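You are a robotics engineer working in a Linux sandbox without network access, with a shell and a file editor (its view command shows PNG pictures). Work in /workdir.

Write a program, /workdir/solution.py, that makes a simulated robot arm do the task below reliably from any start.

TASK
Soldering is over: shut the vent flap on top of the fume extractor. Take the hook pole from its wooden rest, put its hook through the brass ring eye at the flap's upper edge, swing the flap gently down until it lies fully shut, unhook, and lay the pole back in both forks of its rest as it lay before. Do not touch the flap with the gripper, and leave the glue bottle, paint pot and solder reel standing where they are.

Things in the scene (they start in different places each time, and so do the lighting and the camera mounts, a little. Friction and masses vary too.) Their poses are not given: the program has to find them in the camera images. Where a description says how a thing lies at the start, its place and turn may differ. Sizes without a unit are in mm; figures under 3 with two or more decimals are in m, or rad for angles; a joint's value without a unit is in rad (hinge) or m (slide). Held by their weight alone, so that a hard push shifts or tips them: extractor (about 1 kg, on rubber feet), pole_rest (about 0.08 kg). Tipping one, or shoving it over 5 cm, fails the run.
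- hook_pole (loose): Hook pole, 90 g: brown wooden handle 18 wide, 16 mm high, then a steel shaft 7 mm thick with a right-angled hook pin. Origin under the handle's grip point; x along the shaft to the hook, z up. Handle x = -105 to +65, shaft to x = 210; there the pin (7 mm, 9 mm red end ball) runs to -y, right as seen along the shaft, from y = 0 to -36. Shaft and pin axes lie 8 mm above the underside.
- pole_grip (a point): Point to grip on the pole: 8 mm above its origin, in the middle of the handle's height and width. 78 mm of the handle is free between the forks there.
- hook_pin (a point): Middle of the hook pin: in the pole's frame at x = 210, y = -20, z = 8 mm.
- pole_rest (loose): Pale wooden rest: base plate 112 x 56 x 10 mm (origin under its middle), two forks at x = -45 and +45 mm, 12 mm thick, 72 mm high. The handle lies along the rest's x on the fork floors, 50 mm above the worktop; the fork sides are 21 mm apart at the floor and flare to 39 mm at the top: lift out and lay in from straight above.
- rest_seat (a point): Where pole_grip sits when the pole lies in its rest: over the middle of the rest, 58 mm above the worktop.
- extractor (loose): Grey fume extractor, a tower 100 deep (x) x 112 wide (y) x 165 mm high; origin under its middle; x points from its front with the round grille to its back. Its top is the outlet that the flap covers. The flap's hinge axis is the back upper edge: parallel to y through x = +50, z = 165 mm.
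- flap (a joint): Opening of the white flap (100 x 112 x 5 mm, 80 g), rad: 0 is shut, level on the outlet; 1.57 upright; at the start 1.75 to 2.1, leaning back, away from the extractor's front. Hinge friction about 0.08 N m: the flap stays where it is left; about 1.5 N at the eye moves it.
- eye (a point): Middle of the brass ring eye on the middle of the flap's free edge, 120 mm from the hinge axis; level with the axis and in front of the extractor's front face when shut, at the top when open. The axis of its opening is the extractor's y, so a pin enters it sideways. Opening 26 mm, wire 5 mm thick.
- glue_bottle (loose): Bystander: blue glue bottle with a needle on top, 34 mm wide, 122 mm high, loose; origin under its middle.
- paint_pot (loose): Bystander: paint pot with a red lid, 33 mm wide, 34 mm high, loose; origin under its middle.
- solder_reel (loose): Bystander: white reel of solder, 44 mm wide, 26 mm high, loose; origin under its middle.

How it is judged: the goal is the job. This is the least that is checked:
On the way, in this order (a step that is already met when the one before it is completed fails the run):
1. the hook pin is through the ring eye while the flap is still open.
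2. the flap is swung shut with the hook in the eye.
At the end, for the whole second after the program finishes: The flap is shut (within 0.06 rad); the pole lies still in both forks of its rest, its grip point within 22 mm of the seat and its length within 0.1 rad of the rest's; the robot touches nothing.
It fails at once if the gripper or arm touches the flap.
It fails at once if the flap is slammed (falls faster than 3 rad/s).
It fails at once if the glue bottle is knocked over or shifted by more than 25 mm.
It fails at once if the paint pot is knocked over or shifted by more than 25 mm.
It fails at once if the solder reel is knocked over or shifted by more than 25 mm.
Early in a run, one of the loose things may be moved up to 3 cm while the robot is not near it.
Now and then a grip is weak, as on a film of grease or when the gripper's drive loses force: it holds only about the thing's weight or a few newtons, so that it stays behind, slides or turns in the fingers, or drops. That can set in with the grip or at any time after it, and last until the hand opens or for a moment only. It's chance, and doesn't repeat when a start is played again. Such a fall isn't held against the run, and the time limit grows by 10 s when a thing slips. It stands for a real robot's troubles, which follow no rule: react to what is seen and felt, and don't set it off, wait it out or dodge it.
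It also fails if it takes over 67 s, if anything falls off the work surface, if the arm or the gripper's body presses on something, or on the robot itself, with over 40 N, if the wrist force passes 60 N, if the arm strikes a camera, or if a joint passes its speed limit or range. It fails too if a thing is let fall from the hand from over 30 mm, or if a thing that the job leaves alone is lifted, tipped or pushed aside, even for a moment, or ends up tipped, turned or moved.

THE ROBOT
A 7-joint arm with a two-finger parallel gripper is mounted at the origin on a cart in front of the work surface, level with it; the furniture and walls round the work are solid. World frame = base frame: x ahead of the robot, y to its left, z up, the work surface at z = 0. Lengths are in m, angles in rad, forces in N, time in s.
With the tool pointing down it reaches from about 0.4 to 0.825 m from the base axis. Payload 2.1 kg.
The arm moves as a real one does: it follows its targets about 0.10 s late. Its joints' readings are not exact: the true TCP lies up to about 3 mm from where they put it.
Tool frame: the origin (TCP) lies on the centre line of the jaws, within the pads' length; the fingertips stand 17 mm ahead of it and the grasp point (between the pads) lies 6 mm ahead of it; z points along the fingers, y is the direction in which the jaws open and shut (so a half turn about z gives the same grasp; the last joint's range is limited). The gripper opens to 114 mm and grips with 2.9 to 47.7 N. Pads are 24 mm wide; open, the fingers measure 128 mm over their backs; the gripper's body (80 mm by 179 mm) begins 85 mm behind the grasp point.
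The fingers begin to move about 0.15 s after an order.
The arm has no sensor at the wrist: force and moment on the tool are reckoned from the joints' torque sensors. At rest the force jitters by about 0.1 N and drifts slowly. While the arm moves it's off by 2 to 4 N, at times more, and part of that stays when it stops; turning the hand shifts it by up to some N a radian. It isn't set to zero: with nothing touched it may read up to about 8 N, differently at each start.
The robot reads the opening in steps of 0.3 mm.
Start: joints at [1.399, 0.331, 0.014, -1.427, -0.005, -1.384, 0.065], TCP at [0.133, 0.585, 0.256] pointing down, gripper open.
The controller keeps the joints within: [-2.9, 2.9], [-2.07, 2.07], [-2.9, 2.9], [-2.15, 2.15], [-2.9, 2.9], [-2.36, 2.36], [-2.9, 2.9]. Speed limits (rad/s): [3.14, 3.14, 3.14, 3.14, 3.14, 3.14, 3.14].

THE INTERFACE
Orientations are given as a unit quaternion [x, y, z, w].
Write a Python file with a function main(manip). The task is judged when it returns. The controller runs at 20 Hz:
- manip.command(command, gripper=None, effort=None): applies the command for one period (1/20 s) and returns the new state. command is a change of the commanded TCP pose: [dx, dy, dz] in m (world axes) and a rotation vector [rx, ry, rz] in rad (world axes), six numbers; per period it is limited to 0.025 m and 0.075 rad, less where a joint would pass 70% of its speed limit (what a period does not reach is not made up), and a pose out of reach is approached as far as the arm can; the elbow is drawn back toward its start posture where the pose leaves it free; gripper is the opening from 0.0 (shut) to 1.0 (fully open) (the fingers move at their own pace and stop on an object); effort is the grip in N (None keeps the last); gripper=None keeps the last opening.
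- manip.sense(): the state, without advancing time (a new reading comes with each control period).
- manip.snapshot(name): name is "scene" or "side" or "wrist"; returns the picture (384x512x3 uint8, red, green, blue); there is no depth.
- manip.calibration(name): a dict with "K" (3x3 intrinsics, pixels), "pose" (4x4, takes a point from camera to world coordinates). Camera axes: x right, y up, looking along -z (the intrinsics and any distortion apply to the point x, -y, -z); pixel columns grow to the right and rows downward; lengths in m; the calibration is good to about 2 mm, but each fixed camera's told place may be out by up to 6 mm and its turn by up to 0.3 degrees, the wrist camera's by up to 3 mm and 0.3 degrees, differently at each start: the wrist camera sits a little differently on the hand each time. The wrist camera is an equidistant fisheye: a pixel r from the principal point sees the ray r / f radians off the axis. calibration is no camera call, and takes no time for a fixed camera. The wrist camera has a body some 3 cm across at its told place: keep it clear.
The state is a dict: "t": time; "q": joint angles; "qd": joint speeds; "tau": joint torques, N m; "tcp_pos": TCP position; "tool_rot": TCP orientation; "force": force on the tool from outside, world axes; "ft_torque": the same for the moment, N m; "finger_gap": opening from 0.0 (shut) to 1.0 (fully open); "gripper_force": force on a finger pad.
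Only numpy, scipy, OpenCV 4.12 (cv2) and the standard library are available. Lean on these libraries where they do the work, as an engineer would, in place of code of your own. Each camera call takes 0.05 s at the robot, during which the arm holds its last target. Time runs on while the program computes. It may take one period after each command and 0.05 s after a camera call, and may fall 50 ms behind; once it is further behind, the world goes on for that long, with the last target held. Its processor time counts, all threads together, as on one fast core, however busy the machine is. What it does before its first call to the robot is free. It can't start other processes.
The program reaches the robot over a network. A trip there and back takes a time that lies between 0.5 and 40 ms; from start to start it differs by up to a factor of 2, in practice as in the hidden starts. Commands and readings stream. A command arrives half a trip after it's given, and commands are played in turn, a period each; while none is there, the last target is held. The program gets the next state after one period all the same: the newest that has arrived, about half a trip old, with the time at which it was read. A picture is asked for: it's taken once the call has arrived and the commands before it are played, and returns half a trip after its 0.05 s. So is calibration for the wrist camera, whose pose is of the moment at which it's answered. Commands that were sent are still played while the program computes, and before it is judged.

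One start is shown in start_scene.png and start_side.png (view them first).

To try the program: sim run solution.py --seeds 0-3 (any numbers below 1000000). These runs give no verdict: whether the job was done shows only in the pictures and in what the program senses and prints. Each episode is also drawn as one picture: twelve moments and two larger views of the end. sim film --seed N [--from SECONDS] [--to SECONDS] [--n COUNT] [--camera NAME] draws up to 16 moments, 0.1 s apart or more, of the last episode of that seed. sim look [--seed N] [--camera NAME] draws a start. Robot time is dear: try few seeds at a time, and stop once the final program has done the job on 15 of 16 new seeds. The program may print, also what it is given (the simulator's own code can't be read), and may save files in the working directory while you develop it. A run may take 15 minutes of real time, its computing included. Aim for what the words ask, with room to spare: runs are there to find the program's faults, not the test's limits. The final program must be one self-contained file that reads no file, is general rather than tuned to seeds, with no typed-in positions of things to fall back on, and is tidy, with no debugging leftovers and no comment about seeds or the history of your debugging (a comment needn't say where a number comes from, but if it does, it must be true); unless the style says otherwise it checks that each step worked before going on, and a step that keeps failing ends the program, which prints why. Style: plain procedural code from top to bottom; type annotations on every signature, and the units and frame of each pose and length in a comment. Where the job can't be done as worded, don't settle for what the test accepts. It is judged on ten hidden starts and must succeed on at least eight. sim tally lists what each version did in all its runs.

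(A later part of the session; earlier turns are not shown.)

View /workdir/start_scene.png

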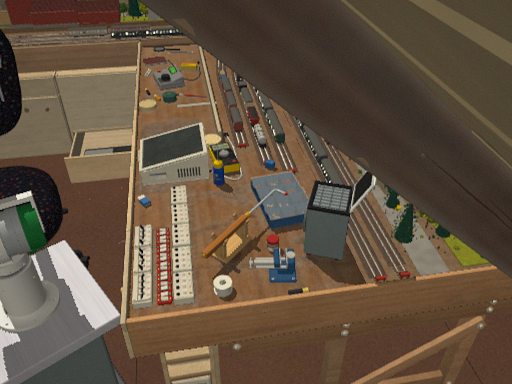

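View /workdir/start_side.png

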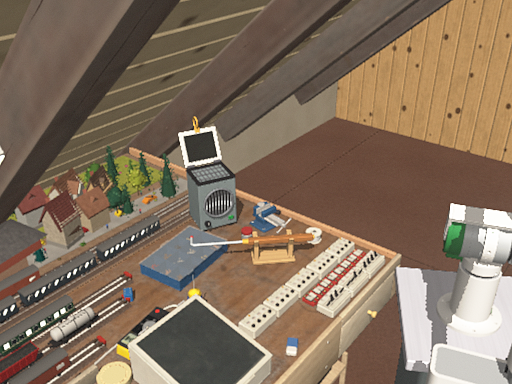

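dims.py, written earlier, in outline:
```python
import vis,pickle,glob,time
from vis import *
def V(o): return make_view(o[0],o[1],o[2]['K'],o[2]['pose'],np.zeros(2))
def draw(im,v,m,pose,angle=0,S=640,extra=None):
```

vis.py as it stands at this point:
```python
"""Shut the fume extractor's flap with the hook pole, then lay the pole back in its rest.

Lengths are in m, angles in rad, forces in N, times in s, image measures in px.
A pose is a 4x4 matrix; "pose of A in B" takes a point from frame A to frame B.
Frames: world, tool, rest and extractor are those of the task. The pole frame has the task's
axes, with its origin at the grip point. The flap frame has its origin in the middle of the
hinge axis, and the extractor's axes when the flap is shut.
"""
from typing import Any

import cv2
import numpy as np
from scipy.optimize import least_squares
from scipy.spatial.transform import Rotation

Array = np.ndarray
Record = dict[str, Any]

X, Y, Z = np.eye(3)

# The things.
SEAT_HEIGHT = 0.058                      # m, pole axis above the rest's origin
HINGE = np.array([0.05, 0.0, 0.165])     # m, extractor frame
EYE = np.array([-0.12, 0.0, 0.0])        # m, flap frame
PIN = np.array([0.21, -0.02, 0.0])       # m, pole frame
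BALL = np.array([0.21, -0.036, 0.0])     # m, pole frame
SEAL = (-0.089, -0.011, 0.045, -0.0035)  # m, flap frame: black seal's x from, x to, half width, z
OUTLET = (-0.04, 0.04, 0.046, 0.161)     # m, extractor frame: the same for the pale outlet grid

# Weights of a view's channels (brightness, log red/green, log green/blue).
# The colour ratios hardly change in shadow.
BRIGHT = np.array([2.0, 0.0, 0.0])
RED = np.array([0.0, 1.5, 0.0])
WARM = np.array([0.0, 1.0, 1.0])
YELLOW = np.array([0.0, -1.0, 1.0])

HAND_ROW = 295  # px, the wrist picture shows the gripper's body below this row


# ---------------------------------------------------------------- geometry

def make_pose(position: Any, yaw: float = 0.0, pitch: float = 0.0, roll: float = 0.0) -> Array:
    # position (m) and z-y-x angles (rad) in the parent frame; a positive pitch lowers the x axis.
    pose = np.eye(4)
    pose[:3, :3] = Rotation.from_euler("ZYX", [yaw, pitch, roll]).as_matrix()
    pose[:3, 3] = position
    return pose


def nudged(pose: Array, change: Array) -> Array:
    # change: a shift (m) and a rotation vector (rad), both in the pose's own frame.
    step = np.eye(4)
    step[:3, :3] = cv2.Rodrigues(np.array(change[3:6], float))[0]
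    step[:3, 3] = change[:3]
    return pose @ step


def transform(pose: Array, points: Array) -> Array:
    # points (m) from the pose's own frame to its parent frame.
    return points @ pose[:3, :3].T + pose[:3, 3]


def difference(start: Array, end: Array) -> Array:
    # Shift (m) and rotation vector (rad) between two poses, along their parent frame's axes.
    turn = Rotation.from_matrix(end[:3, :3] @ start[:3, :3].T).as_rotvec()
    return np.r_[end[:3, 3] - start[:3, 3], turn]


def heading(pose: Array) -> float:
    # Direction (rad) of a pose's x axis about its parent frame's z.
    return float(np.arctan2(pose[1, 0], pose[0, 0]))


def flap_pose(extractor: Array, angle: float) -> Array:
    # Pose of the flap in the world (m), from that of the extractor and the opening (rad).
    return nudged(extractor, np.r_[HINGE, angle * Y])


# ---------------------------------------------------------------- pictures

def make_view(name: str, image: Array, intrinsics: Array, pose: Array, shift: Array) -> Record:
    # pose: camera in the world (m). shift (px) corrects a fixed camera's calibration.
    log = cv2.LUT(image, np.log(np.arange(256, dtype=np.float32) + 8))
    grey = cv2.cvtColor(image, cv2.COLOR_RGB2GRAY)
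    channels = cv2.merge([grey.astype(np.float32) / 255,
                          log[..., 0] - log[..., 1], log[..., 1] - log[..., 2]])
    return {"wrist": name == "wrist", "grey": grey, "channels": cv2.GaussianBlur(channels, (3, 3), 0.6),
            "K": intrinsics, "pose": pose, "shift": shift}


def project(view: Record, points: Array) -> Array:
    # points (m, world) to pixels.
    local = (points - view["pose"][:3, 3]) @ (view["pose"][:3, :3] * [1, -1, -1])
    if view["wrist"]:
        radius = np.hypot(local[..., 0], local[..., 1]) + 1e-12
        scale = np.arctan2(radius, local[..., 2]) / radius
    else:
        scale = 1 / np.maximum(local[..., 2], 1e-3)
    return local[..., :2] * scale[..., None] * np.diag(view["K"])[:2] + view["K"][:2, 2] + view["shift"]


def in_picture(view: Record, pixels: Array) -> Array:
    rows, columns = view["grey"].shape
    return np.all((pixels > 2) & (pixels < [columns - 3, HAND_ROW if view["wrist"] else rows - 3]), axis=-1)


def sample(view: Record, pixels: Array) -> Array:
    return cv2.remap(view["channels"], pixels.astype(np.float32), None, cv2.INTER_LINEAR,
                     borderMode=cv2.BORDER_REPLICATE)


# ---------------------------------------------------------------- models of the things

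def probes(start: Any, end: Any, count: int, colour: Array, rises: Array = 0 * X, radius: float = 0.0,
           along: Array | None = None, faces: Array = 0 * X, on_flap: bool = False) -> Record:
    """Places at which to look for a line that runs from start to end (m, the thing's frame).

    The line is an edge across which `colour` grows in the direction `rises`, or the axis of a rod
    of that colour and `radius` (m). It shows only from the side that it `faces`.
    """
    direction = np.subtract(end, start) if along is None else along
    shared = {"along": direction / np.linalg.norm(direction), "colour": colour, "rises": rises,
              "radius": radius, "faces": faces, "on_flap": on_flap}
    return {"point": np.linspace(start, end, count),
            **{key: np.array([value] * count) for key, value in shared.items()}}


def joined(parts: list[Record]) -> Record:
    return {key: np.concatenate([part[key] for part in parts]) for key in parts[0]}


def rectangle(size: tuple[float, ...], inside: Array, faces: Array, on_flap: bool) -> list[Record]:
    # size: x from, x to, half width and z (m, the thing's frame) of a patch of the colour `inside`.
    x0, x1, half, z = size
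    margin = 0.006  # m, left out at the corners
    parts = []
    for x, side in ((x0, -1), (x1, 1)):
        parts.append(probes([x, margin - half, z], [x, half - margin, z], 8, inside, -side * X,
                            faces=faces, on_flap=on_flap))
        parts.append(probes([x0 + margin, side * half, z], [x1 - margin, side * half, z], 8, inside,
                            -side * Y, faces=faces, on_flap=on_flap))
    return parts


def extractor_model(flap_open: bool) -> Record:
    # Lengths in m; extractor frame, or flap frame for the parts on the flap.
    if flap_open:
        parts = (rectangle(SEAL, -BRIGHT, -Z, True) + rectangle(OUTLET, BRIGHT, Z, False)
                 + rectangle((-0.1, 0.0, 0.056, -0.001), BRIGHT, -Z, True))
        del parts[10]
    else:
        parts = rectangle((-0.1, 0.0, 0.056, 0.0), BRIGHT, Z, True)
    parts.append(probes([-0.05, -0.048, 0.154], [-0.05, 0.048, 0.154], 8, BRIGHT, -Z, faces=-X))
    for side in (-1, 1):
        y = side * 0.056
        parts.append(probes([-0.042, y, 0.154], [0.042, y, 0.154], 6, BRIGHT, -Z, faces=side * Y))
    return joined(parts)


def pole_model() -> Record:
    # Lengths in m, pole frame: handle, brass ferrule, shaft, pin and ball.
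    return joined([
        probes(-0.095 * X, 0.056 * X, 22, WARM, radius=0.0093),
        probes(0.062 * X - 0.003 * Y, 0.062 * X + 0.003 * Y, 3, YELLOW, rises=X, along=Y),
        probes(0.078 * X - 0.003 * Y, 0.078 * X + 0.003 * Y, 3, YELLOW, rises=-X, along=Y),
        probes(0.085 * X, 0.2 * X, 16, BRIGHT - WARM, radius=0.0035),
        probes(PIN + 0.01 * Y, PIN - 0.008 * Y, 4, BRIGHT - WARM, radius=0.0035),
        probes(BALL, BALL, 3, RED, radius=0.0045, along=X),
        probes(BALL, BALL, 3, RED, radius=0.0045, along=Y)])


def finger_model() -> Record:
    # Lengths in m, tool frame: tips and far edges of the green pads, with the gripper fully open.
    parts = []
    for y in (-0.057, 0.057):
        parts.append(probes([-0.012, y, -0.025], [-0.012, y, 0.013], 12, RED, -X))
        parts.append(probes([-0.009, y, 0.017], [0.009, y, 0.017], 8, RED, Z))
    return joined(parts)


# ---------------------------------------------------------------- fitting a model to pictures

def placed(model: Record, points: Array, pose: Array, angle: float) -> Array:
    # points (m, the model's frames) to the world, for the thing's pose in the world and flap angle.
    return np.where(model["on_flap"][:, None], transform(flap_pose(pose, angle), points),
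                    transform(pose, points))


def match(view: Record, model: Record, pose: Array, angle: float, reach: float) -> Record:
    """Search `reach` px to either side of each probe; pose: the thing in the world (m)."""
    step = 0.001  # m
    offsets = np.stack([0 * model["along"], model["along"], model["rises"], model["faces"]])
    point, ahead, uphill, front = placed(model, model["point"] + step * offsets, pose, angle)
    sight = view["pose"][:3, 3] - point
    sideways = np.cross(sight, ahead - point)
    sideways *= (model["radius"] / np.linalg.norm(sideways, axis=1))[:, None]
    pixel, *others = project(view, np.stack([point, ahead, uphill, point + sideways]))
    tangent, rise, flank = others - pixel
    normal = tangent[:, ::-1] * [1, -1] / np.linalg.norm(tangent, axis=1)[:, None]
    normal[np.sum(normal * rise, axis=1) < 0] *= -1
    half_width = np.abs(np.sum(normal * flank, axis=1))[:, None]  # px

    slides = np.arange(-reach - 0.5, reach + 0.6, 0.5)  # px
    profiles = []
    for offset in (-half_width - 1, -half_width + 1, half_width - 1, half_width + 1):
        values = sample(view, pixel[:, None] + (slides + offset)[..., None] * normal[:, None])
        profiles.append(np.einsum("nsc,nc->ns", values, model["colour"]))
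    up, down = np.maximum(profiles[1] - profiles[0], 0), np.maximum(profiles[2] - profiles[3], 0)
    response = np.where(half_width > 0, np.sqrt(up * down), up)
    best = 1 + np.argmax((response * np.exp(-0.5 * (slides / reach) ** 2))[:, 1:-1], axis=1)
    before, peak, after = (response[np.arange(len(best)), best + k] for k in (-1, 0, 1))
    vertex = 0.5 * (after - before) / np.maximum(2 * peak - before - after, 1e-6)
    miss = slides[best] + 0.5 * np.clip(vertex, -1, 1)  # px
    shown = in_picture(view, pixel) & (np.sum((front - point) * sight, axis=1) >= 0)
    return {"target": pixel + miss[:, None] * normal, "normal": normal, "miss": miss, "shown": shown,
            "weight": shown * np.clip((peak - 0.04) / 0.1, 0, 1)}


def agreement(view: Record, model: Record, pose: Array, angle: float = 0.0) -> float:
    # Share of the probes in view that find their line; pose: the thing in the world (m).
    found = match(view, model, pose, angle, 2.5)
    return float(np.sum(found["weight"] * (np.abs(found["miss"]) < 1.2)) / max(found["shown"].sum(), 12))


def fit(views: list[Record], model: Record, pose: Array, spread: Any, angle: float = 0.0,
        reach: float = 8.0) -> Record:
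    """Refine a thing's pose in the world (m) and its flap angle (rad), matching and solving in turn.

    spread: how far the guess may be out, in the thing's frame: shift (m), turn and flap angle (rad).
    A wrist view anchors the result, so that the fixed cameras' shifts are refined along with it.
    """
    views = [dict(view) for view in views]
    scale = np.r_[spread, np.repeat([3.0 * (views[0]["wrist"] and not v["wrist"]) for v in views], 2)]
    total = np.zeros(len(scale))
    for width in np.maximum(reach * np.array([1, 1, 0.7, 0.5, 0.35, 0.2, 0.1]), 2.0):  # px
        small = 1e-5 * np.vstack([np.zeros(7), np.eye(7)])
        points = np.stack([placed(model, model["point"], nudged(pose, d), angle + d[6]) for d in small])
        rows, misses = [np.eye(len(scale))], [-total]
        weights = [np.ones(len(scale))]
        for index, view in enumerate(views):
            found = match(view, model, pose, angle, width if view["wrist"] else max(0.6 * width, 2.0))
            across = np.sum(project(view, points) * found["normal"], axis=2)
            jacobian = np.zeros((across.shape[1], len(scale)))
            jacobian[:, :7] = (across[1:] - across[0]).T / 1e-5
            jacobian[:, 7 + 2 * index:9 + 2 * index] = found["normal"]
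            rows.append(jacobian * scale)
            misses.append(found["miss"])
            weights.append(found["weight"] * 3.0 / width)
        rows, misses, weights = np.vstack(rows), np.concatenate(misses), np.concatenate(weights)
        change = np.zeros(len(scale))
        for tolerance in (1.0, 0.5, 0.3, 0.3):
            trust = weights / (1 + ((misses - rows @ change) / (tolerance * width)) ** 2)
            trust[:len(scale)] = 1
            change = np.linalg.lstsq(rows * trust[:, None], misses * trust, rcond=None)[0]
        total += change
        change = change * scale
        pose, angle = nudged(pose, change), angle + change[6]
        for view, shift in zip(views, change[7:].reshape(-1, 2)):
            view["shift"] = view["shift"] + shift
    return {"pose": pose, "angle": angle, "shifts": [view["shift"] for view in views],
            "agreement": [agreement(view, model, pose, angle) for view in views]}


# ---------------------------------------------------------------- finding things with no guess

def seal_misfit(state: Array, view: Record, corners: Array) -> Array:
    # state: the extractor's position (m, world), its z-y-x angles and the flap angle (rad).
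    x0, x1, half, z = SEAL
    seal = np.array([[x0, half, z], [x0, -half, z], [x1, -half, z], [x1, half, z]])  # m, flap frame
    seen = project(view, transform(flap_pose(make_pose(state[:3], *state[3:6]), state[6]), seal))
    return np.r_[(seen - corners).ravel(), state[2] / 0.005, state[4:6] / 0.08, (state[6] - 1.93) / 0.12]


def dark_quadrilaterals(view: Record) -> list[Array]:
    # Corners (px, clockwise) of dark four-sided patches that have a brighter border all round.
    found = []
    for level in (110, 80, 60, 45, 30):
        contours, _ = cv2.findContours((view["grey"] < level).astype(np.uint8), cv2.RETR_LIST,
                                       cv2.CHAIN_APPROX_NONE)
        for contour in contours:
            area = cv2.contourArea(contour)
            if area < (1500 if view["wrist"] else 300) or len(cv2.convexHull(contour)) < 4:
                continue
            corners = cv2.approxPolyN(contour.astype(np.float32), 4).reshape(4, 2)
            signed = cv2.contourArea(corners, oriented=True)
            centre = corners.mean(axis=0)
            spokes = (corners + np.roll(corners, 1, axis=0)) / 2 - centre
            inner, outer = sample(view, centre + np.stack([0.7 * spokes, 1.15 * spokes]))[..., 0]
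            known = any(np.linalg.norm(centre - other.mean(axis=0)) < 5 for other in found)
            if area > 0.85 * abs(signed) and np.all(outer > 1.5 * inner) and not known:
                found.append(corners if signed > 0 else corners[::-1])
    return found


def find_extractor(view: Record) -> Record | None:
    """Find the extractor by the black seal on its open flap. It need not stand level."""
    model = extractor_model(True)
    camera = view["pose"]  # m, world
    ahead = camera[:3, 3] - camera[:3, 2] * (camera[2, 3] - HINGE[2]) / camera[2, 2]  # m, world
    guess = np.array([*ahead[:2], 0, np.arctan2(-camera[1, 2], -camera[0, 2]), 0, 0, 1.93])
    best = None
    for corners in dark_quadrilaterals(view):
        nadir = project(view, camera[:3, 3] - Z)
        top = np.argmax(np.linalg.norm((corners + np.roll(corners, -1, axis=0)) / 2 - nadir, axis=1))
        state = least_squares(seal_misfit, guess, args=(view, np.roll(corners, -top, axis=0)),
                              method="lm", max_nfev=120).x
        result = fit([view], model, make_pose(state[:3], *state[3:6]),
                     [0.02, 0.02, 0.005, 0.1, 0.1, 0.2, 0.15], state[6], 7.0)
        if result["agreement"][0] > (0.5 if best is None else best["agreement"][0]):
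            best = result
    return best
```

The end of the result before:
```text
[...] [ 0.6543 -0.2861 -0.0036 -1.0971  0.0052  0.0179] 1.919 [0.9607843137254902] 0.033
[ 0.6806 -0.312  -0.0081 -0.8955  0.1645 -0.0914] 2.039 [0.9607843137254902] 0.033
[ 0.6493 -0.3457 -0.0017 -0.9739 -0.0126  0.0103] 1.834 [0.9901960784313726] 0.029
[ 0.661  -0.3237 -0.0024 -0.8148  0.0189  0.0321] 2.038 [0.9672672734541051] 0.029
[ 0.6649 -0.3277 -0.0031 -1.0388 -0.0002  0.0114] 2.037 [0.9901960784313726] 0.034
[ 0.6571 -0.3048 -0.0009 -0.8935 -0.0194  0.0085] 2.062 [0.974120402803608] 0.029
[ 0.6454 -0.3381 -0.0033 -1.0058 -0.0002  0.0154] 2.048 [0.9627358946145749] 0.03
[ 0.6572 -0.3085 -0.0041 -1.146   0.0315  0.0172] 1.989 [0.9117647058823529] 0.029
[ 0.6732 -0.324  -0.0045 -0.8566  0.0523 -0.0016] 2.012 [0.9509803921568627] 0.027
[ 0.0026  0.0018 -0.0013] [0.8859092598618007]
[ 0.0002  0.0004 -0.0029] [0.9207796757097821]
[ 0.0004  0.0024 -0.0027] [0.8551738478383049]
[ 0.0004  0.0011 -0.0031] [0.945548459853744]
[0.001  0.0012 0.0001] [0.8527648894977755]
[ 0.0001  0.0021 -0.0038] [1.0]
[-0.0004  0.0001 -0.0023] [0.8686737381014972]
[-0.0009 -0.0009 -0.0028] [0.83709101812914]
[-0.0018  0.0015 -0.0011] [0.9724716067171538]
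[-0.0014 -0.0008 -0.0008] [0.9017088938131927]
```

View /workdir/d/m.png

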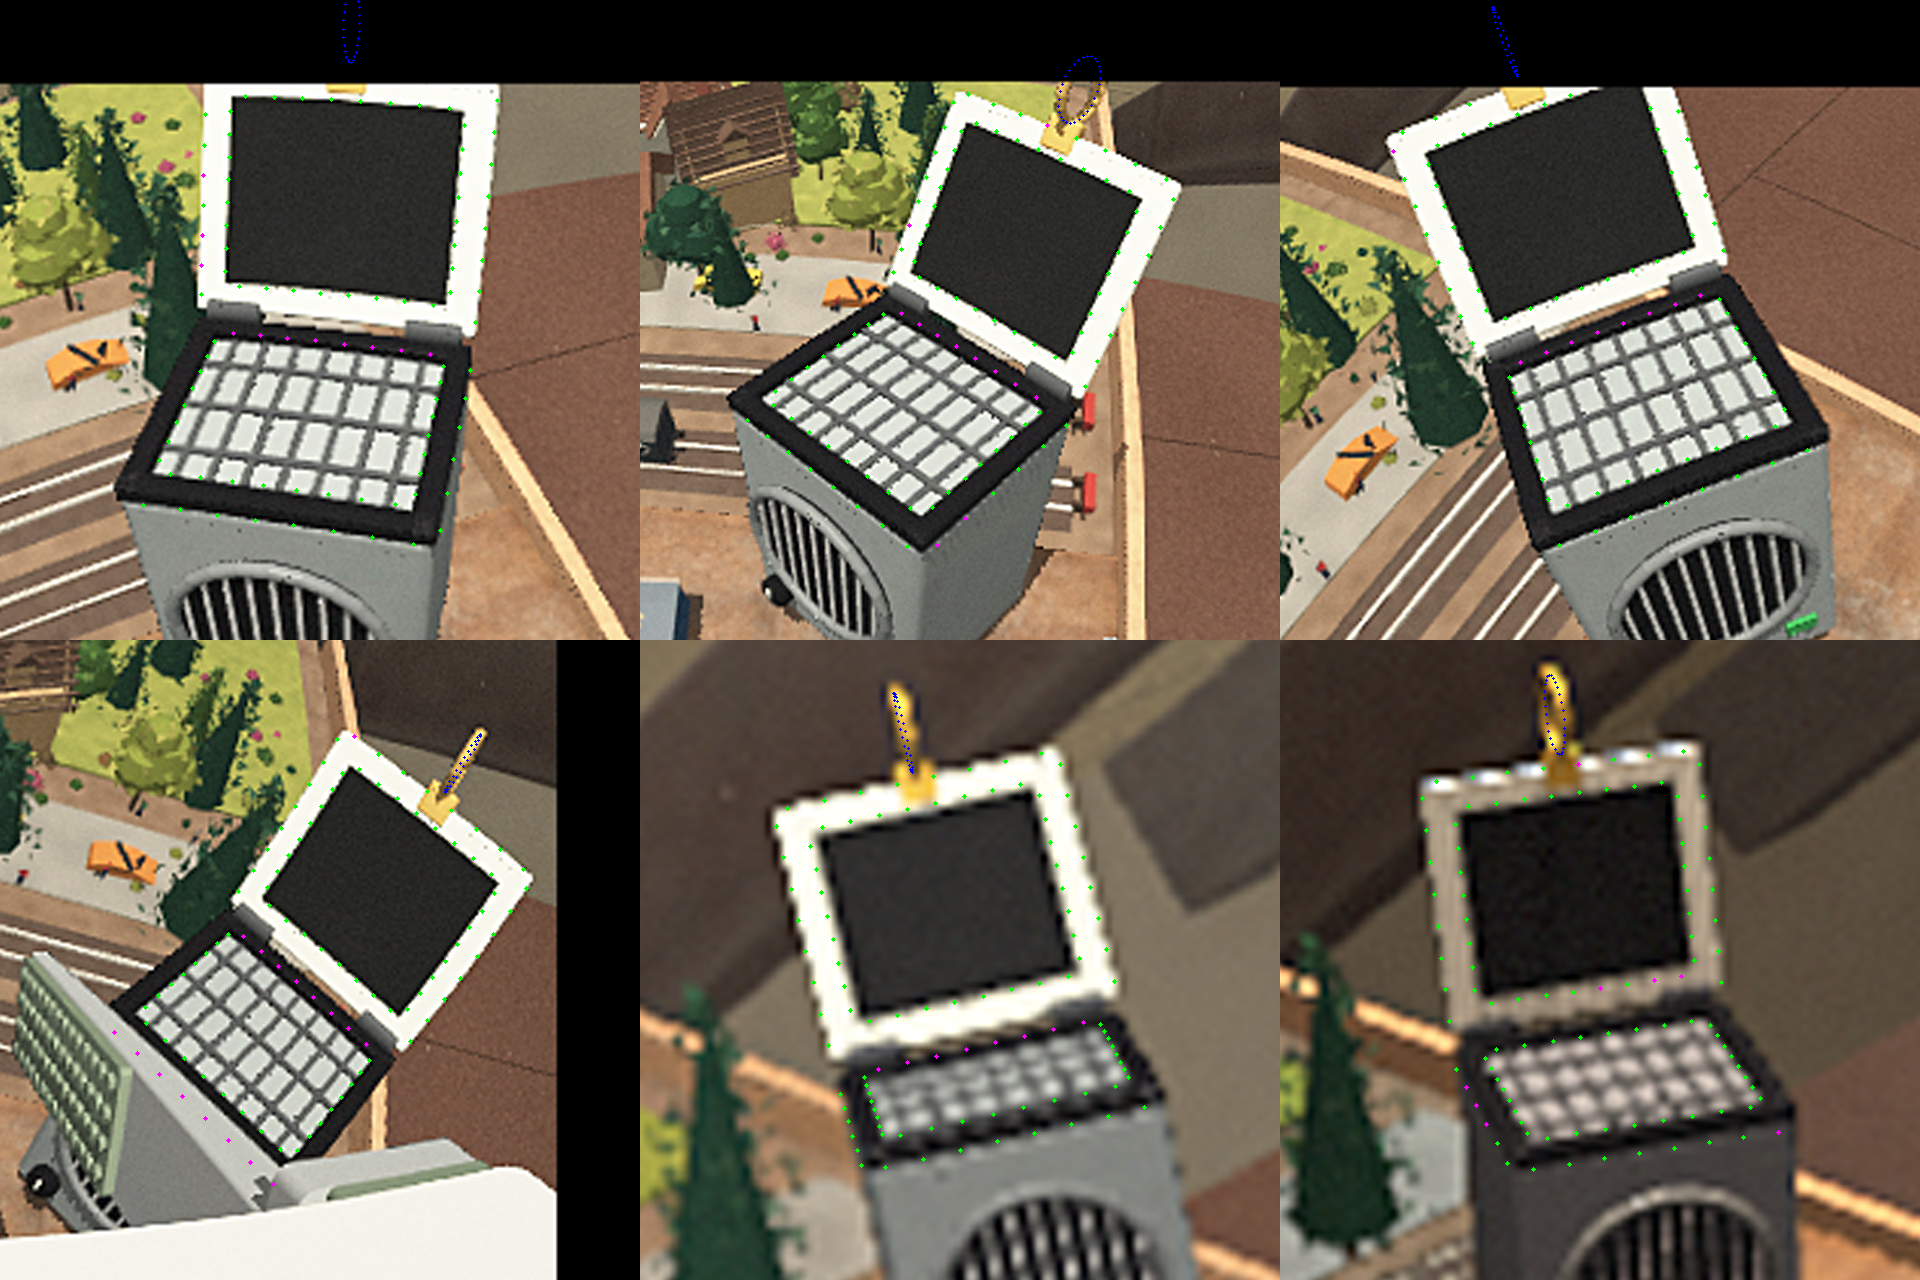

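```bash
cd /workdir; python3 - <<'E'
s=open('vis.py').read()
s=s.replace('3.0 * (views[0]["wrist"] and not v["wrist"])','3.0 * (len(views) > 1 and not v["wrist"])')
s=s.replace("A wrist view anchors the result, so that the fixed cameras' shifts are refined along with it.","With several views, the fixed cameras' shifts are refined along with it.")
a=s.index("def extractor_model");b=s.index("def pole_model")
s=s[:a]+'''def flap_model() -> Record:
    # Lengths in m, flap frame: seal, outline but for the hinged edge, and ring eye.
    free_edge, right_edge, _, left_edge = rectangle((-0.1, 0.0, 0.056, 0.0), BRIGHT, 0 * Z, True)
    parts = rectangle(SEAL, -BRIGHT, -Z, True) + [free_edge, right_edge, left_edge]
    for turn in np.linspace(0.8, 2 * np.pi - 0.8, 10):
        spoke = np.cos(turn) * X + np.sin(turn) * Z
        wire = EYE + 0.0155 * spoke
        parts.append(probes(wire, wire, 1, YELLOW, radius=0.0025, along=np.cross(Y, spoke), on_flap=True))
    return joined(parts)


def extractor_model(angle: float) -> Record:
    # Lengths in m, extractor frame: the flap, the black rim's lower edge, and the outlet if the
    # flap's angle (rad) leaves it in sight.
    parts = [flap_model(), probes([-0.05, -0.048, RIM], [-0.05, 0.048, RIM], 8, BRIGHT, -Z, faces=-X)]
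    for y in (-0.056, 0.056):
        parts.append(probes([-0.042, y, RIM], [0.042, y, RIM], 8, BRIGHT, -Z, faces=np.sign(y) * Y - 0.2 * Z))
    if angle > 1.2:
        parts += rectangle(OUTLET, BRIGHT, Z, False)
    return joined(parts)


def rest_model() -> Record:
    # Lengths in m, rest frame: outline of the base plate.
    return joined(rectangle((-0.056, 0.056, 0.028, 0.008), 3 * YELLOW, Z, False))


'''+s[b:]
s=s.replace("extractor_model(True)","extractor_model(np.pi / 2)")
s=s.replace("OUTLET = (-0.04, 0.04,","RIM = 0.154                              # m, extractor frame: z of the black rim's lower edge\nOUTLET = (-0.04, 0.036,")
s+='''

def find_pole(views: list[Record], heights: Any, pitches: Any) -> Array | None:
    """Pose of the pole in the world (m), found by its orange handle in the fixed views.

    heights (m, world z of the handle's middle) and pitches (rad) are those to try.
    """
    maps = []
    for view in views:
        orange = np.minimum(view["channels"][..., 1], view["channels"][..., 2])
        narrow = cv2.morphologyEx(orange, cv2.MORPH_TOPHAT, np.ones((15, 15)))
        maps.append(cv2.GaussianBlur(np.clip(narrow - 0.06, 0, 0.15), (0, 0), 2.0))
    grid = np.meshgrid(np.arange(0.25, 0.95, 0.008), np.arange(-0.6, 0.6, 0.008), heights)  # m, world
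    middles = np.stack(grid, axis=-1).reshape(-1, 3)
    middles = middles[np.argsort(-lowest_value(views, maps, middles))[:150]]
    yaw, pitch = (a.ravel() for a in np.meshgrid(np.arange(0, np.pi, 0.07), pitches))
    axes = np.c_[np.cos(yaw) * np.cos(pitch), np.sin(yaw) * np.cos(pitch), -np.sin(pitch)]
    stations = np.r_[-0.105, np.linspace(-0.08, 0.08, 9), 0.105]  # m from the handle's middle
    values = lowest_value(views, maps, middles[:, None, None] + axes[:, None] * stations[:, None])
    scores = np.sqrt(values) @ np.r_[-0.5, np.ones(9), -0.5]

    model, best, best_agreement = pole_model(), None, 0.55
    tilt = 0.1 if len(pitches) > 1 else 0.0  # rad
    for _ in range(3):
        i, j = np.unravel_index(np.argmax(scores), scores.shape)
        for turned in (make_pose(middles[i], yaw[j], pitch[j]), make_pose(middles[i], yaw[j] + np.pi, -pitch[j])):
            result = fit(views, model, turned @ make_pose(0.021 * X), [0.01, 0.01, 0.003, tilt, tilt, 0.1, 0],
                         reach=10.0)
            if np.mean(result["agreement"]) > best_agreement:
                best, best_agreement = result["pose"], np.mean(result["agreement"])
        if best_agreement > 0.75:
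            break
        scores[np.linalg.norm(middles - middles[i], axis=1) < 0.02] = 0
    return best
'''
s=s.replace("def find_pole(",'''def lowest_value(views: list[Record], maps: list[Array], points: Array) -> Array:
    # The least that any view's map shows at the points (m, world).
    values = []
    for view, image in zip(views, maps):
        pixels = np.rint(project(view, points)).astype(int)
        inside = in_picture(view, pixels)
        values.append(inside * image[pixels[..., 1] * inside, pixels[..., 0] * inside])
    return np.min(values, axis=0)


def find_pole(''')
s=s.replace("[-0.009, y, 0.017], [0.009, y, 0.017]","[-0.009, y, 0.015], [0.009, y, 0.015]")
open('vis.py','w').write(s)
E
cat > t1.py <<'E'
from dims import *
I=[]
for f in sorted(glob.glob('d/s_*')):
    D=pickle.load(open(f,'rb'));vs=[V((n,)+D[n]) for n in ('scene','side')]
    t=time.time();p=find_pole(vs,[.058],[0]);t1=time.time();q=find_pole(vs,np.arange(.008,.2,.012),np.arange(-.9,.91,.15));t2=time.time()
    print(eul(p),np.hypot(*p[:2,3]).round(3),None if q is None else eul(q),round(t1-t,2),round(t2-t1,2))
o1=pickle.load(open('d/p1.pkl','rb'))[0]
vs=[V(o1[i]) for i in (2,0,1)];p=find_pole(vs[1:],[.058],[0])
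r=fit(vs,pole_model(),p,[.01,.01,.003,0,0,.1,0],reach=14);print(eul(p),eul(r['pose']),r)
I=[draw(o1[i][1],dict(v,shift=s),pole_model(),r['pose']) for i,v,s in zip((2,0,1),vs,r['shifts'])]
q=fit(vs[:1],rest_model(),r['pose']@make_pose(-.058*Z),[.01,.01,0,0,0,.1,0]);print(eul(q['pose']),q['agreement'])
I.append(draw(o1[2][1],vs[0],rest_model(),q['pose']))
for c in (3*YELLOW,WARM*.7): I.append(cv2.cvtColor(cv2.resize(np.clip(vs[0]['channels'][:320,90:410]@c*150+70,0,255).astype('u1'),(640,640)),8))
cv2.imwrite('d/m.png',np.vstack([np.hstack(I[:3]),np.hstack(I[3:6])]))
E
python3 t1.py
```

View /workdir/d/m.png

```text
Traceback (most recent call last):
  File "/workdir/t1.py", line 6, in <module>
    print(eul(p),np.hypot(*p[:2,3]).round(3),None if q is None else eul(q),round(t1-t,2),round(t2-t1,2))
          ~~~^^^
  File "/workdir/dims.py", line 15, in eul
    def eul(T): return np.r_[T[:3,3],Rotation.from_matrix(T[:3,:3]).as_euler('ZYX')]
                             ~^^^^^^
TypeError: 'NoneType' object is not subscriptable
```

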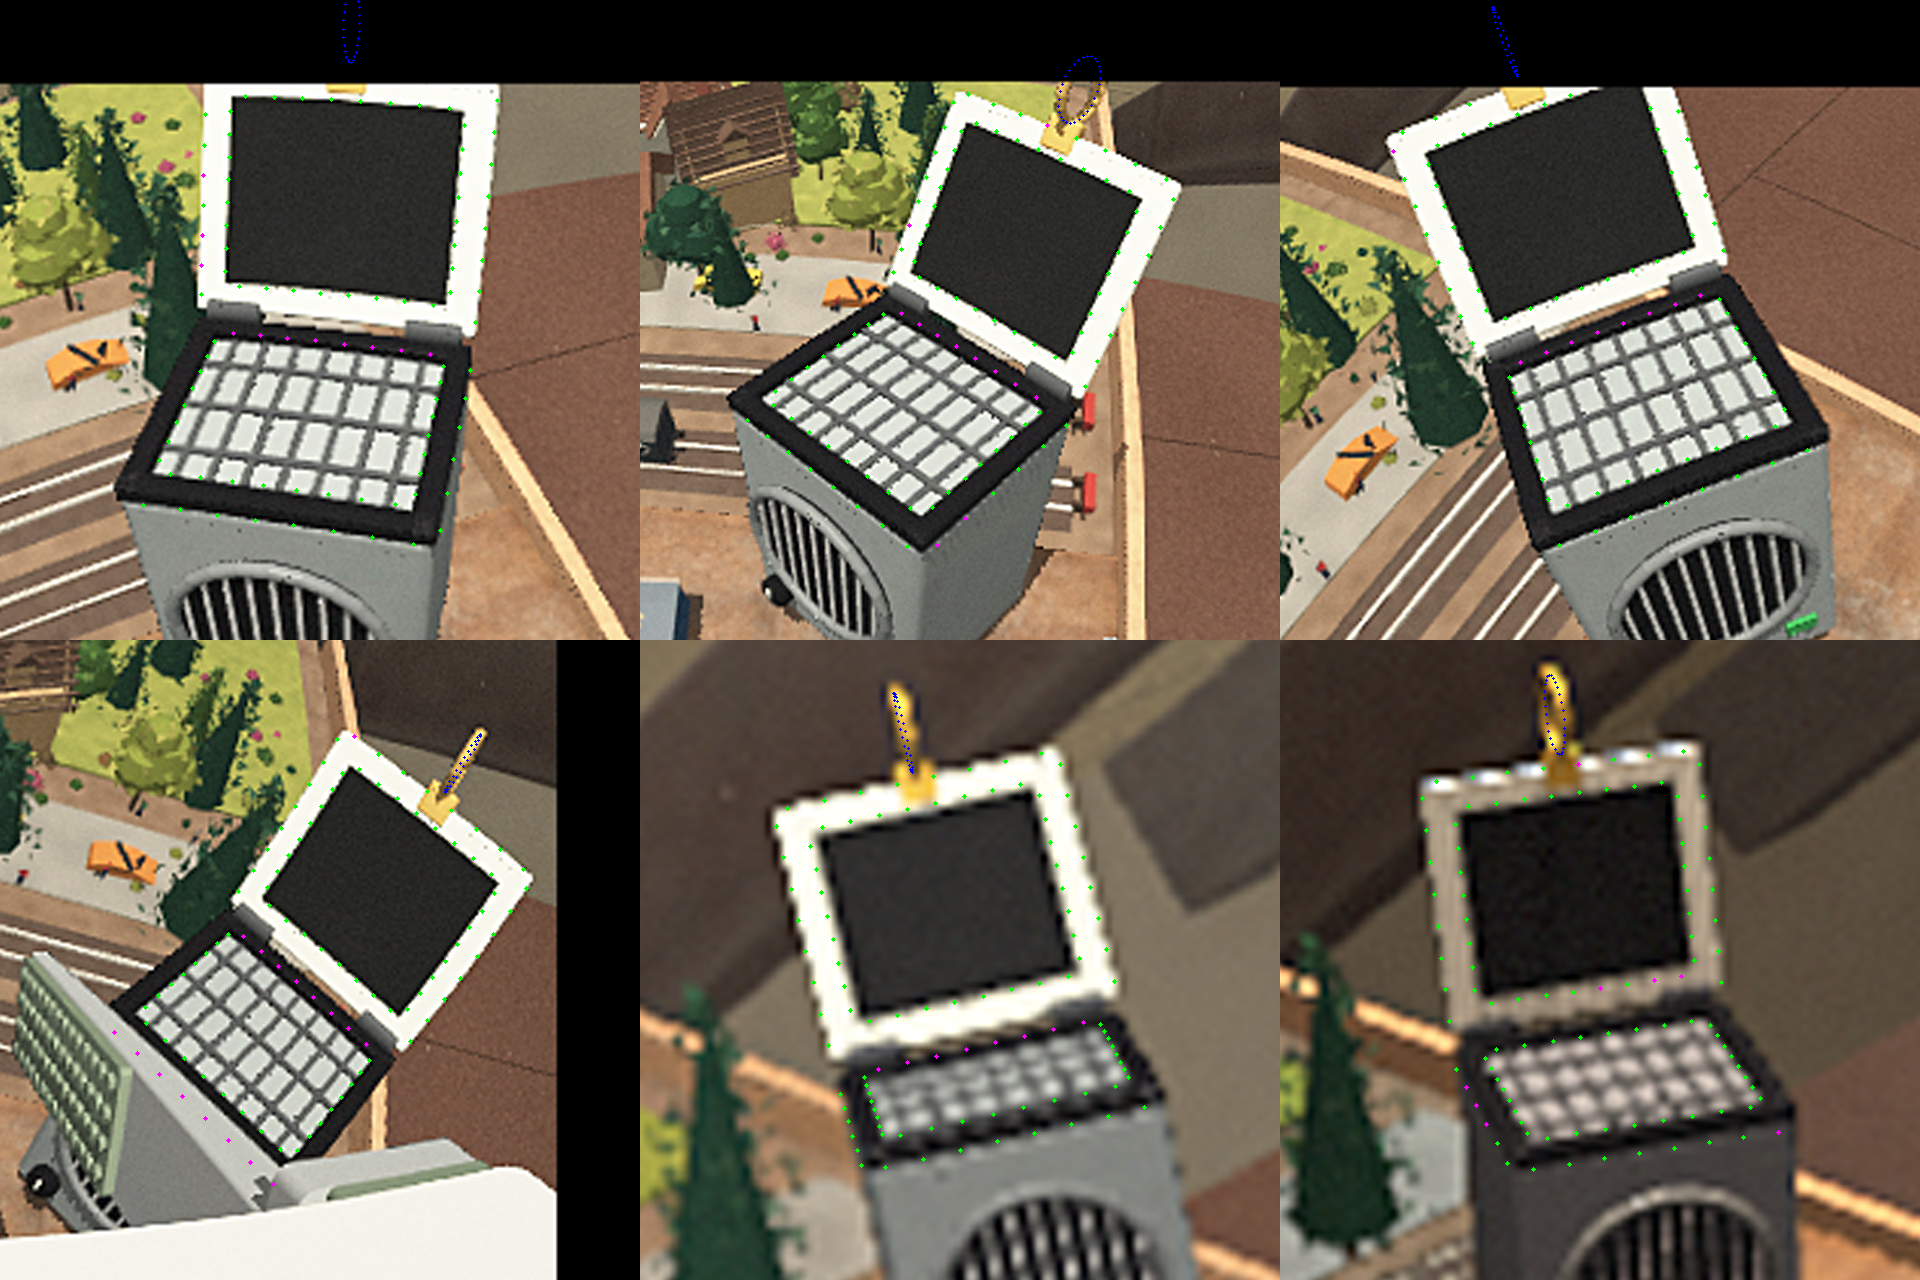

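```bash
cd /workdir; cat > t2.py <<'E'
from dims import *
of=vis.fit
def ff(*a,**k):
    r=of(*a,**k);print('  ',eul(a[2])[[0,1,3]],eul(r['pose'])[[0,1,3]],np.round(r['agreement'],2));return r
vis.fit=ff;I=[]
for f in sorted(glob.glob('d/s_*'))[:3]:
    D=pickle.load(open(f,'rb'));vs=[V((n,)+D[n]) for n in ('scene','side')]
    p=find_pole(vs,[.058],[0]);print()
    row=[]
    for v in vs:
        o=np.minimum(v["channels"][..., 1], v["channels"][..., 2]);w=v["channels"][..., 1]+v["channels"][..., 2]
        row+=[cv2.morphologyEx(o, cv2.MORPH_TOPHAT, np.ones((15, 15)))*800,cv2.morphologyEx(w, cv2.MORPH_TOPHAT, np.ones((15, 15)))*400]
    I.append(np.hstack(row))
cv2.imwrite('d/m.png',np.clip(np.vstack(I),0,255).astype('u1'))
E
python3 t2.py
```

View /workdir/d/m.png

```text
   [0.9244 0.2662 1.05  ] [0.9151 0.2619 1.0365] [0.37 0.69]
   [ 0.9036  0.2298 -2.0916] [ 0.9038  0.2396 -2.0695] [0.41 0.51]
   [ 0.8831 -0.3491  1.12  ] [ 0.8843 -0.3483  1.2068] [0.21 0.24]
   [ 0.8649 -0.3869 -2.0216] [ 0.8668 -0.3941 -2.0019] [0.21 0.25]
   [ 0.8761 -0.3791  1.47  ] [ 0.8809 -0.3934  1.6278] [0.21 0.27]
   [ 0.8719 -0.4209 -1.6716] [ 0.8768 -0.4309 -1.6946] [0.37 0.16]

   [0.9071 0.2349 1.12  ] [0.9012 0.2328 1.0327] [0.59 0.35]
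   [ 0.8889  0.1971 -2.0216] [ 0.8778  0.1958 -1.9833] [0.34 0.22]
   [0.9164 0.2582 1.05  ] [0.9129 0.2568 1.0413] [0.52 0.5 ]
   [ 0.8956  0.2218 -2.0916] [ 0.8973  0.2315 -2.0705] [0.38 0.43]
   [ 0.5025 -0.1236  0.21  ] [ 0.5001 -0.1232  0.1662] [1.   0.93]
   [ 0.4615 -0.1324 -2.9316] [ 0.4592 -0.1293 -2.9643] [0.56 0.48]

   [0.4858 0.0376 2.87  ] [0.4871 0.0379 2.8518] [0.46 0.59]
   [ 0.5262  0.0264 -0.2716] [ 0.5291  0.0237 -0.2823] [0.98 0.89]
```

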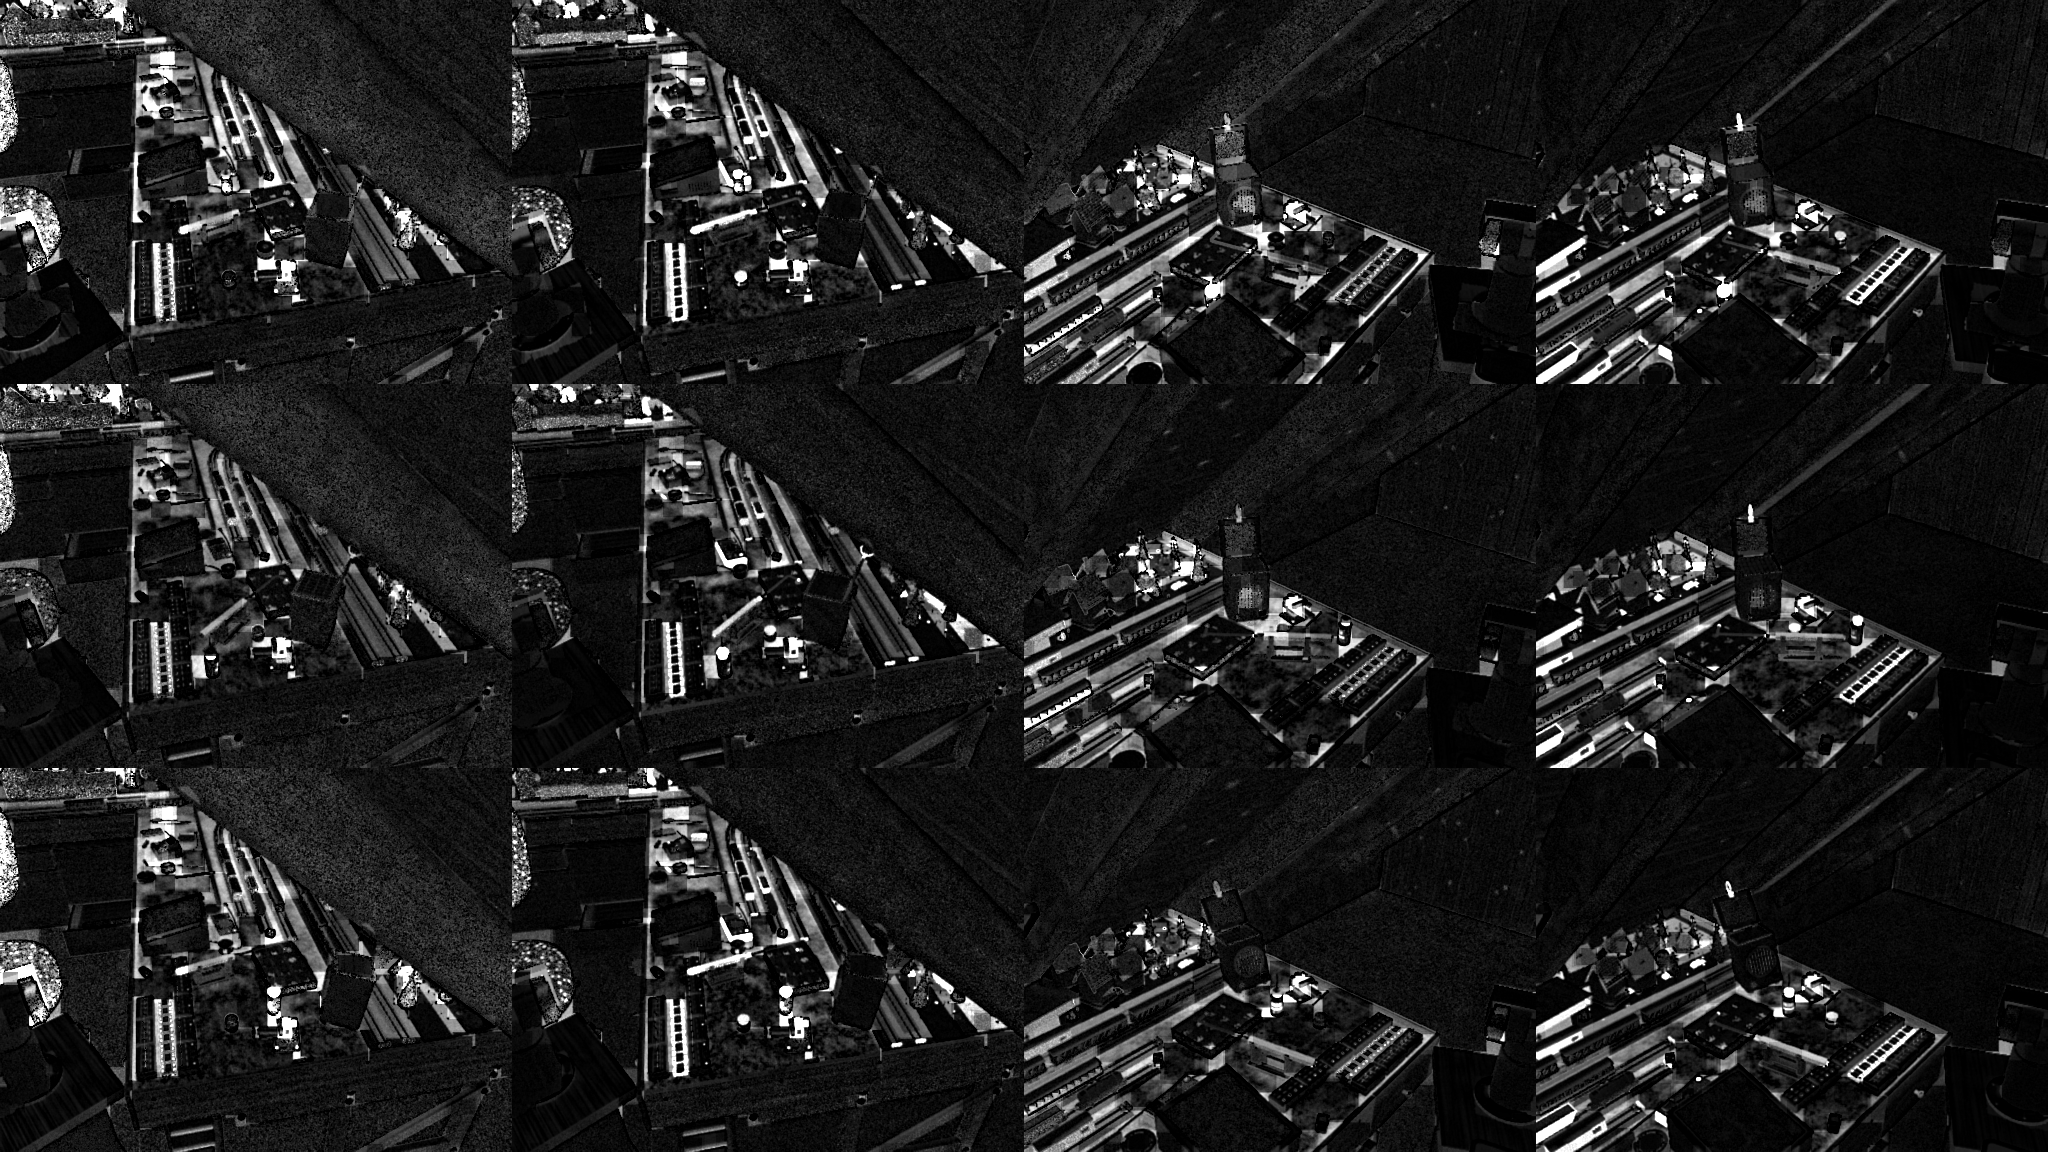

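```bash
cd /workdir; python3 - <<'E'
s=open('vis.py').read()
s=s.replace('''        narrow = cv2.morphologyEx(orange, cv2.MORPH_TOPHAT, np.ones((15, 15)))
        maps.append(cv2.GaussianBlur(np.clip(narrow - 0.06, 0, 0.15), (0, 0), 2.0))
''','''        orange = np.maximum(orange, np.percentile(orange[::3, ::3], 85))
        narrow = cv2.morphologyEx(orange, cv2.MORPH_TOPHAT, np.ones((15, 15)))
        maps.append(cv2.GaussianBlur(np.clip(narrow - 0.06, 0, 0.15), (0, 0), 2.0))
''').replace("None, 0.55","None, 0.62").replace("for _ in range(3):\n        i, j","for _ in range(5):\n        i, j")
open('vis.py','w').write(s)
E
python3 t2.py; python3 t1.py
```

View /workdir/d/m.png

```text
   [ 0.4618 -0.0344  2.87  ] [ 0.4642 -0.0362  2.8734] [0.47 0.59]
   [ 0.5022 -0.0456 -0.2716] [ 0.5053 -0.0488 -0.2753] [0.93 0.94]

   [ 0.4942 -0.1222  0.28  ] [ 0.4978 -0.1229  0.1665] [1.   0.94]
   [ 0.4538 -0.1338 -2.8616] [ 0.456  -0.1315 -2.9598] [0.55 0.52]

   [0.4858 0.0376 2.87  ] [0.4871 0.0379 2.8518] [0.46 0.59]
   [ 0.5262  0.0264 -0.2716] [ 0.5291  0.0237 -0.2823] [0.98 0.89]

[ 0.5053 -0.0488  0.0569 -0.2753  0.      0.    ] 0.508 [ 0.5062 -0.0482  0.0557 -0.2699 -0.0075  0.0924] 0.04 0.28
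[ 0.4978 -0.1229  0.058   0.1665  0.      0.    ] 0.513 [ 0.4982 -0.1234  0.0561  0.1654  0.0016  0.0327] 0.04 0.22
[ 0.5291  0.0237  0.0568 -0.2823  0.      0.    ] 0.53 [ 0.531   0.0217  0.0555 -0.2783 -0.0052  0.1178] 0.04 0.22
[ 0.4802 -0.161   0.0576  0.1336  0.      0.    ] 0.506 [ 0.4784 -0.1602  0.0664  0.137  -0.0084  0.0342] 0.04 0.24
[ 0.5007 -0.015   0.0573 -0.2665  0.      0.    ] 0.501 [ 0.502  -0.0157  0.0556 -0.2622 -0.0026  0.0902] 0.04 0.23
[ 0.5069 -0.1029  0.0574  0.0976  0.      0.    ] 0.517 [ 0.5067 -0.1018  0.0562  0.1015 -0.0086  0.0464] 0.04 0.21
[ 0.5085 -0.1021  0.0581 -0.235   0.      0.    ] 0.519 [ 0.5043 -0.101   0.0673 -0.2339 -0.0052  0.0375] 0.04 0.21
[ 0.5004 -0.1002  0.0568 -0.2668  0.      0.    ] 0.51 [ 0.5006 -0.1003  0.056  -0.2644 -0.0071  0.0421] 0.04 0.24
[ 0.5215 -0.0574  0.0565 -0.136   0.      0.    ] 0.525 [ 0.5217 -0.0558  0.0555 -0.1273 -0.009   0.1344] 0.04 0.2
[ 0.4884 -0.1334  0.0571 -0.1535  0.      0.    ] 0.506 [ 0.4896 -0.1316  0.0559 -0.1512 -0.0024  0.0632] 0.04 0.21
[ 0.4893 -0.1008  0.0569  0.0229  0.      0.    ] [ 0.488  -0.1072  0.0581  0.036   0.      0.    ] {'pose': array([[ 0.9994, -0.0359,  0.    ,  0.488 ],
       [ 0.0359,  0.9994,  0.    , -0.1072],
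       [ 0.    ,  0.    ,  1.    ,  0.0581],
       [ 0.    ,  0.    ,  0.    ,  1.    ]]), 'angle': np.float64(0.0), 'shifts': [array([0., 0.]), array([-0.302 , -1.2054]), array([0.9942, 2.93  ])], 'agreement': [0.9444444444444444, 0.8888888888888888, 0.961143091562914]}
[ 0.4862 -0.1076  0.0001  0.038   0.      0.    ] [0.6616798013448715]
```

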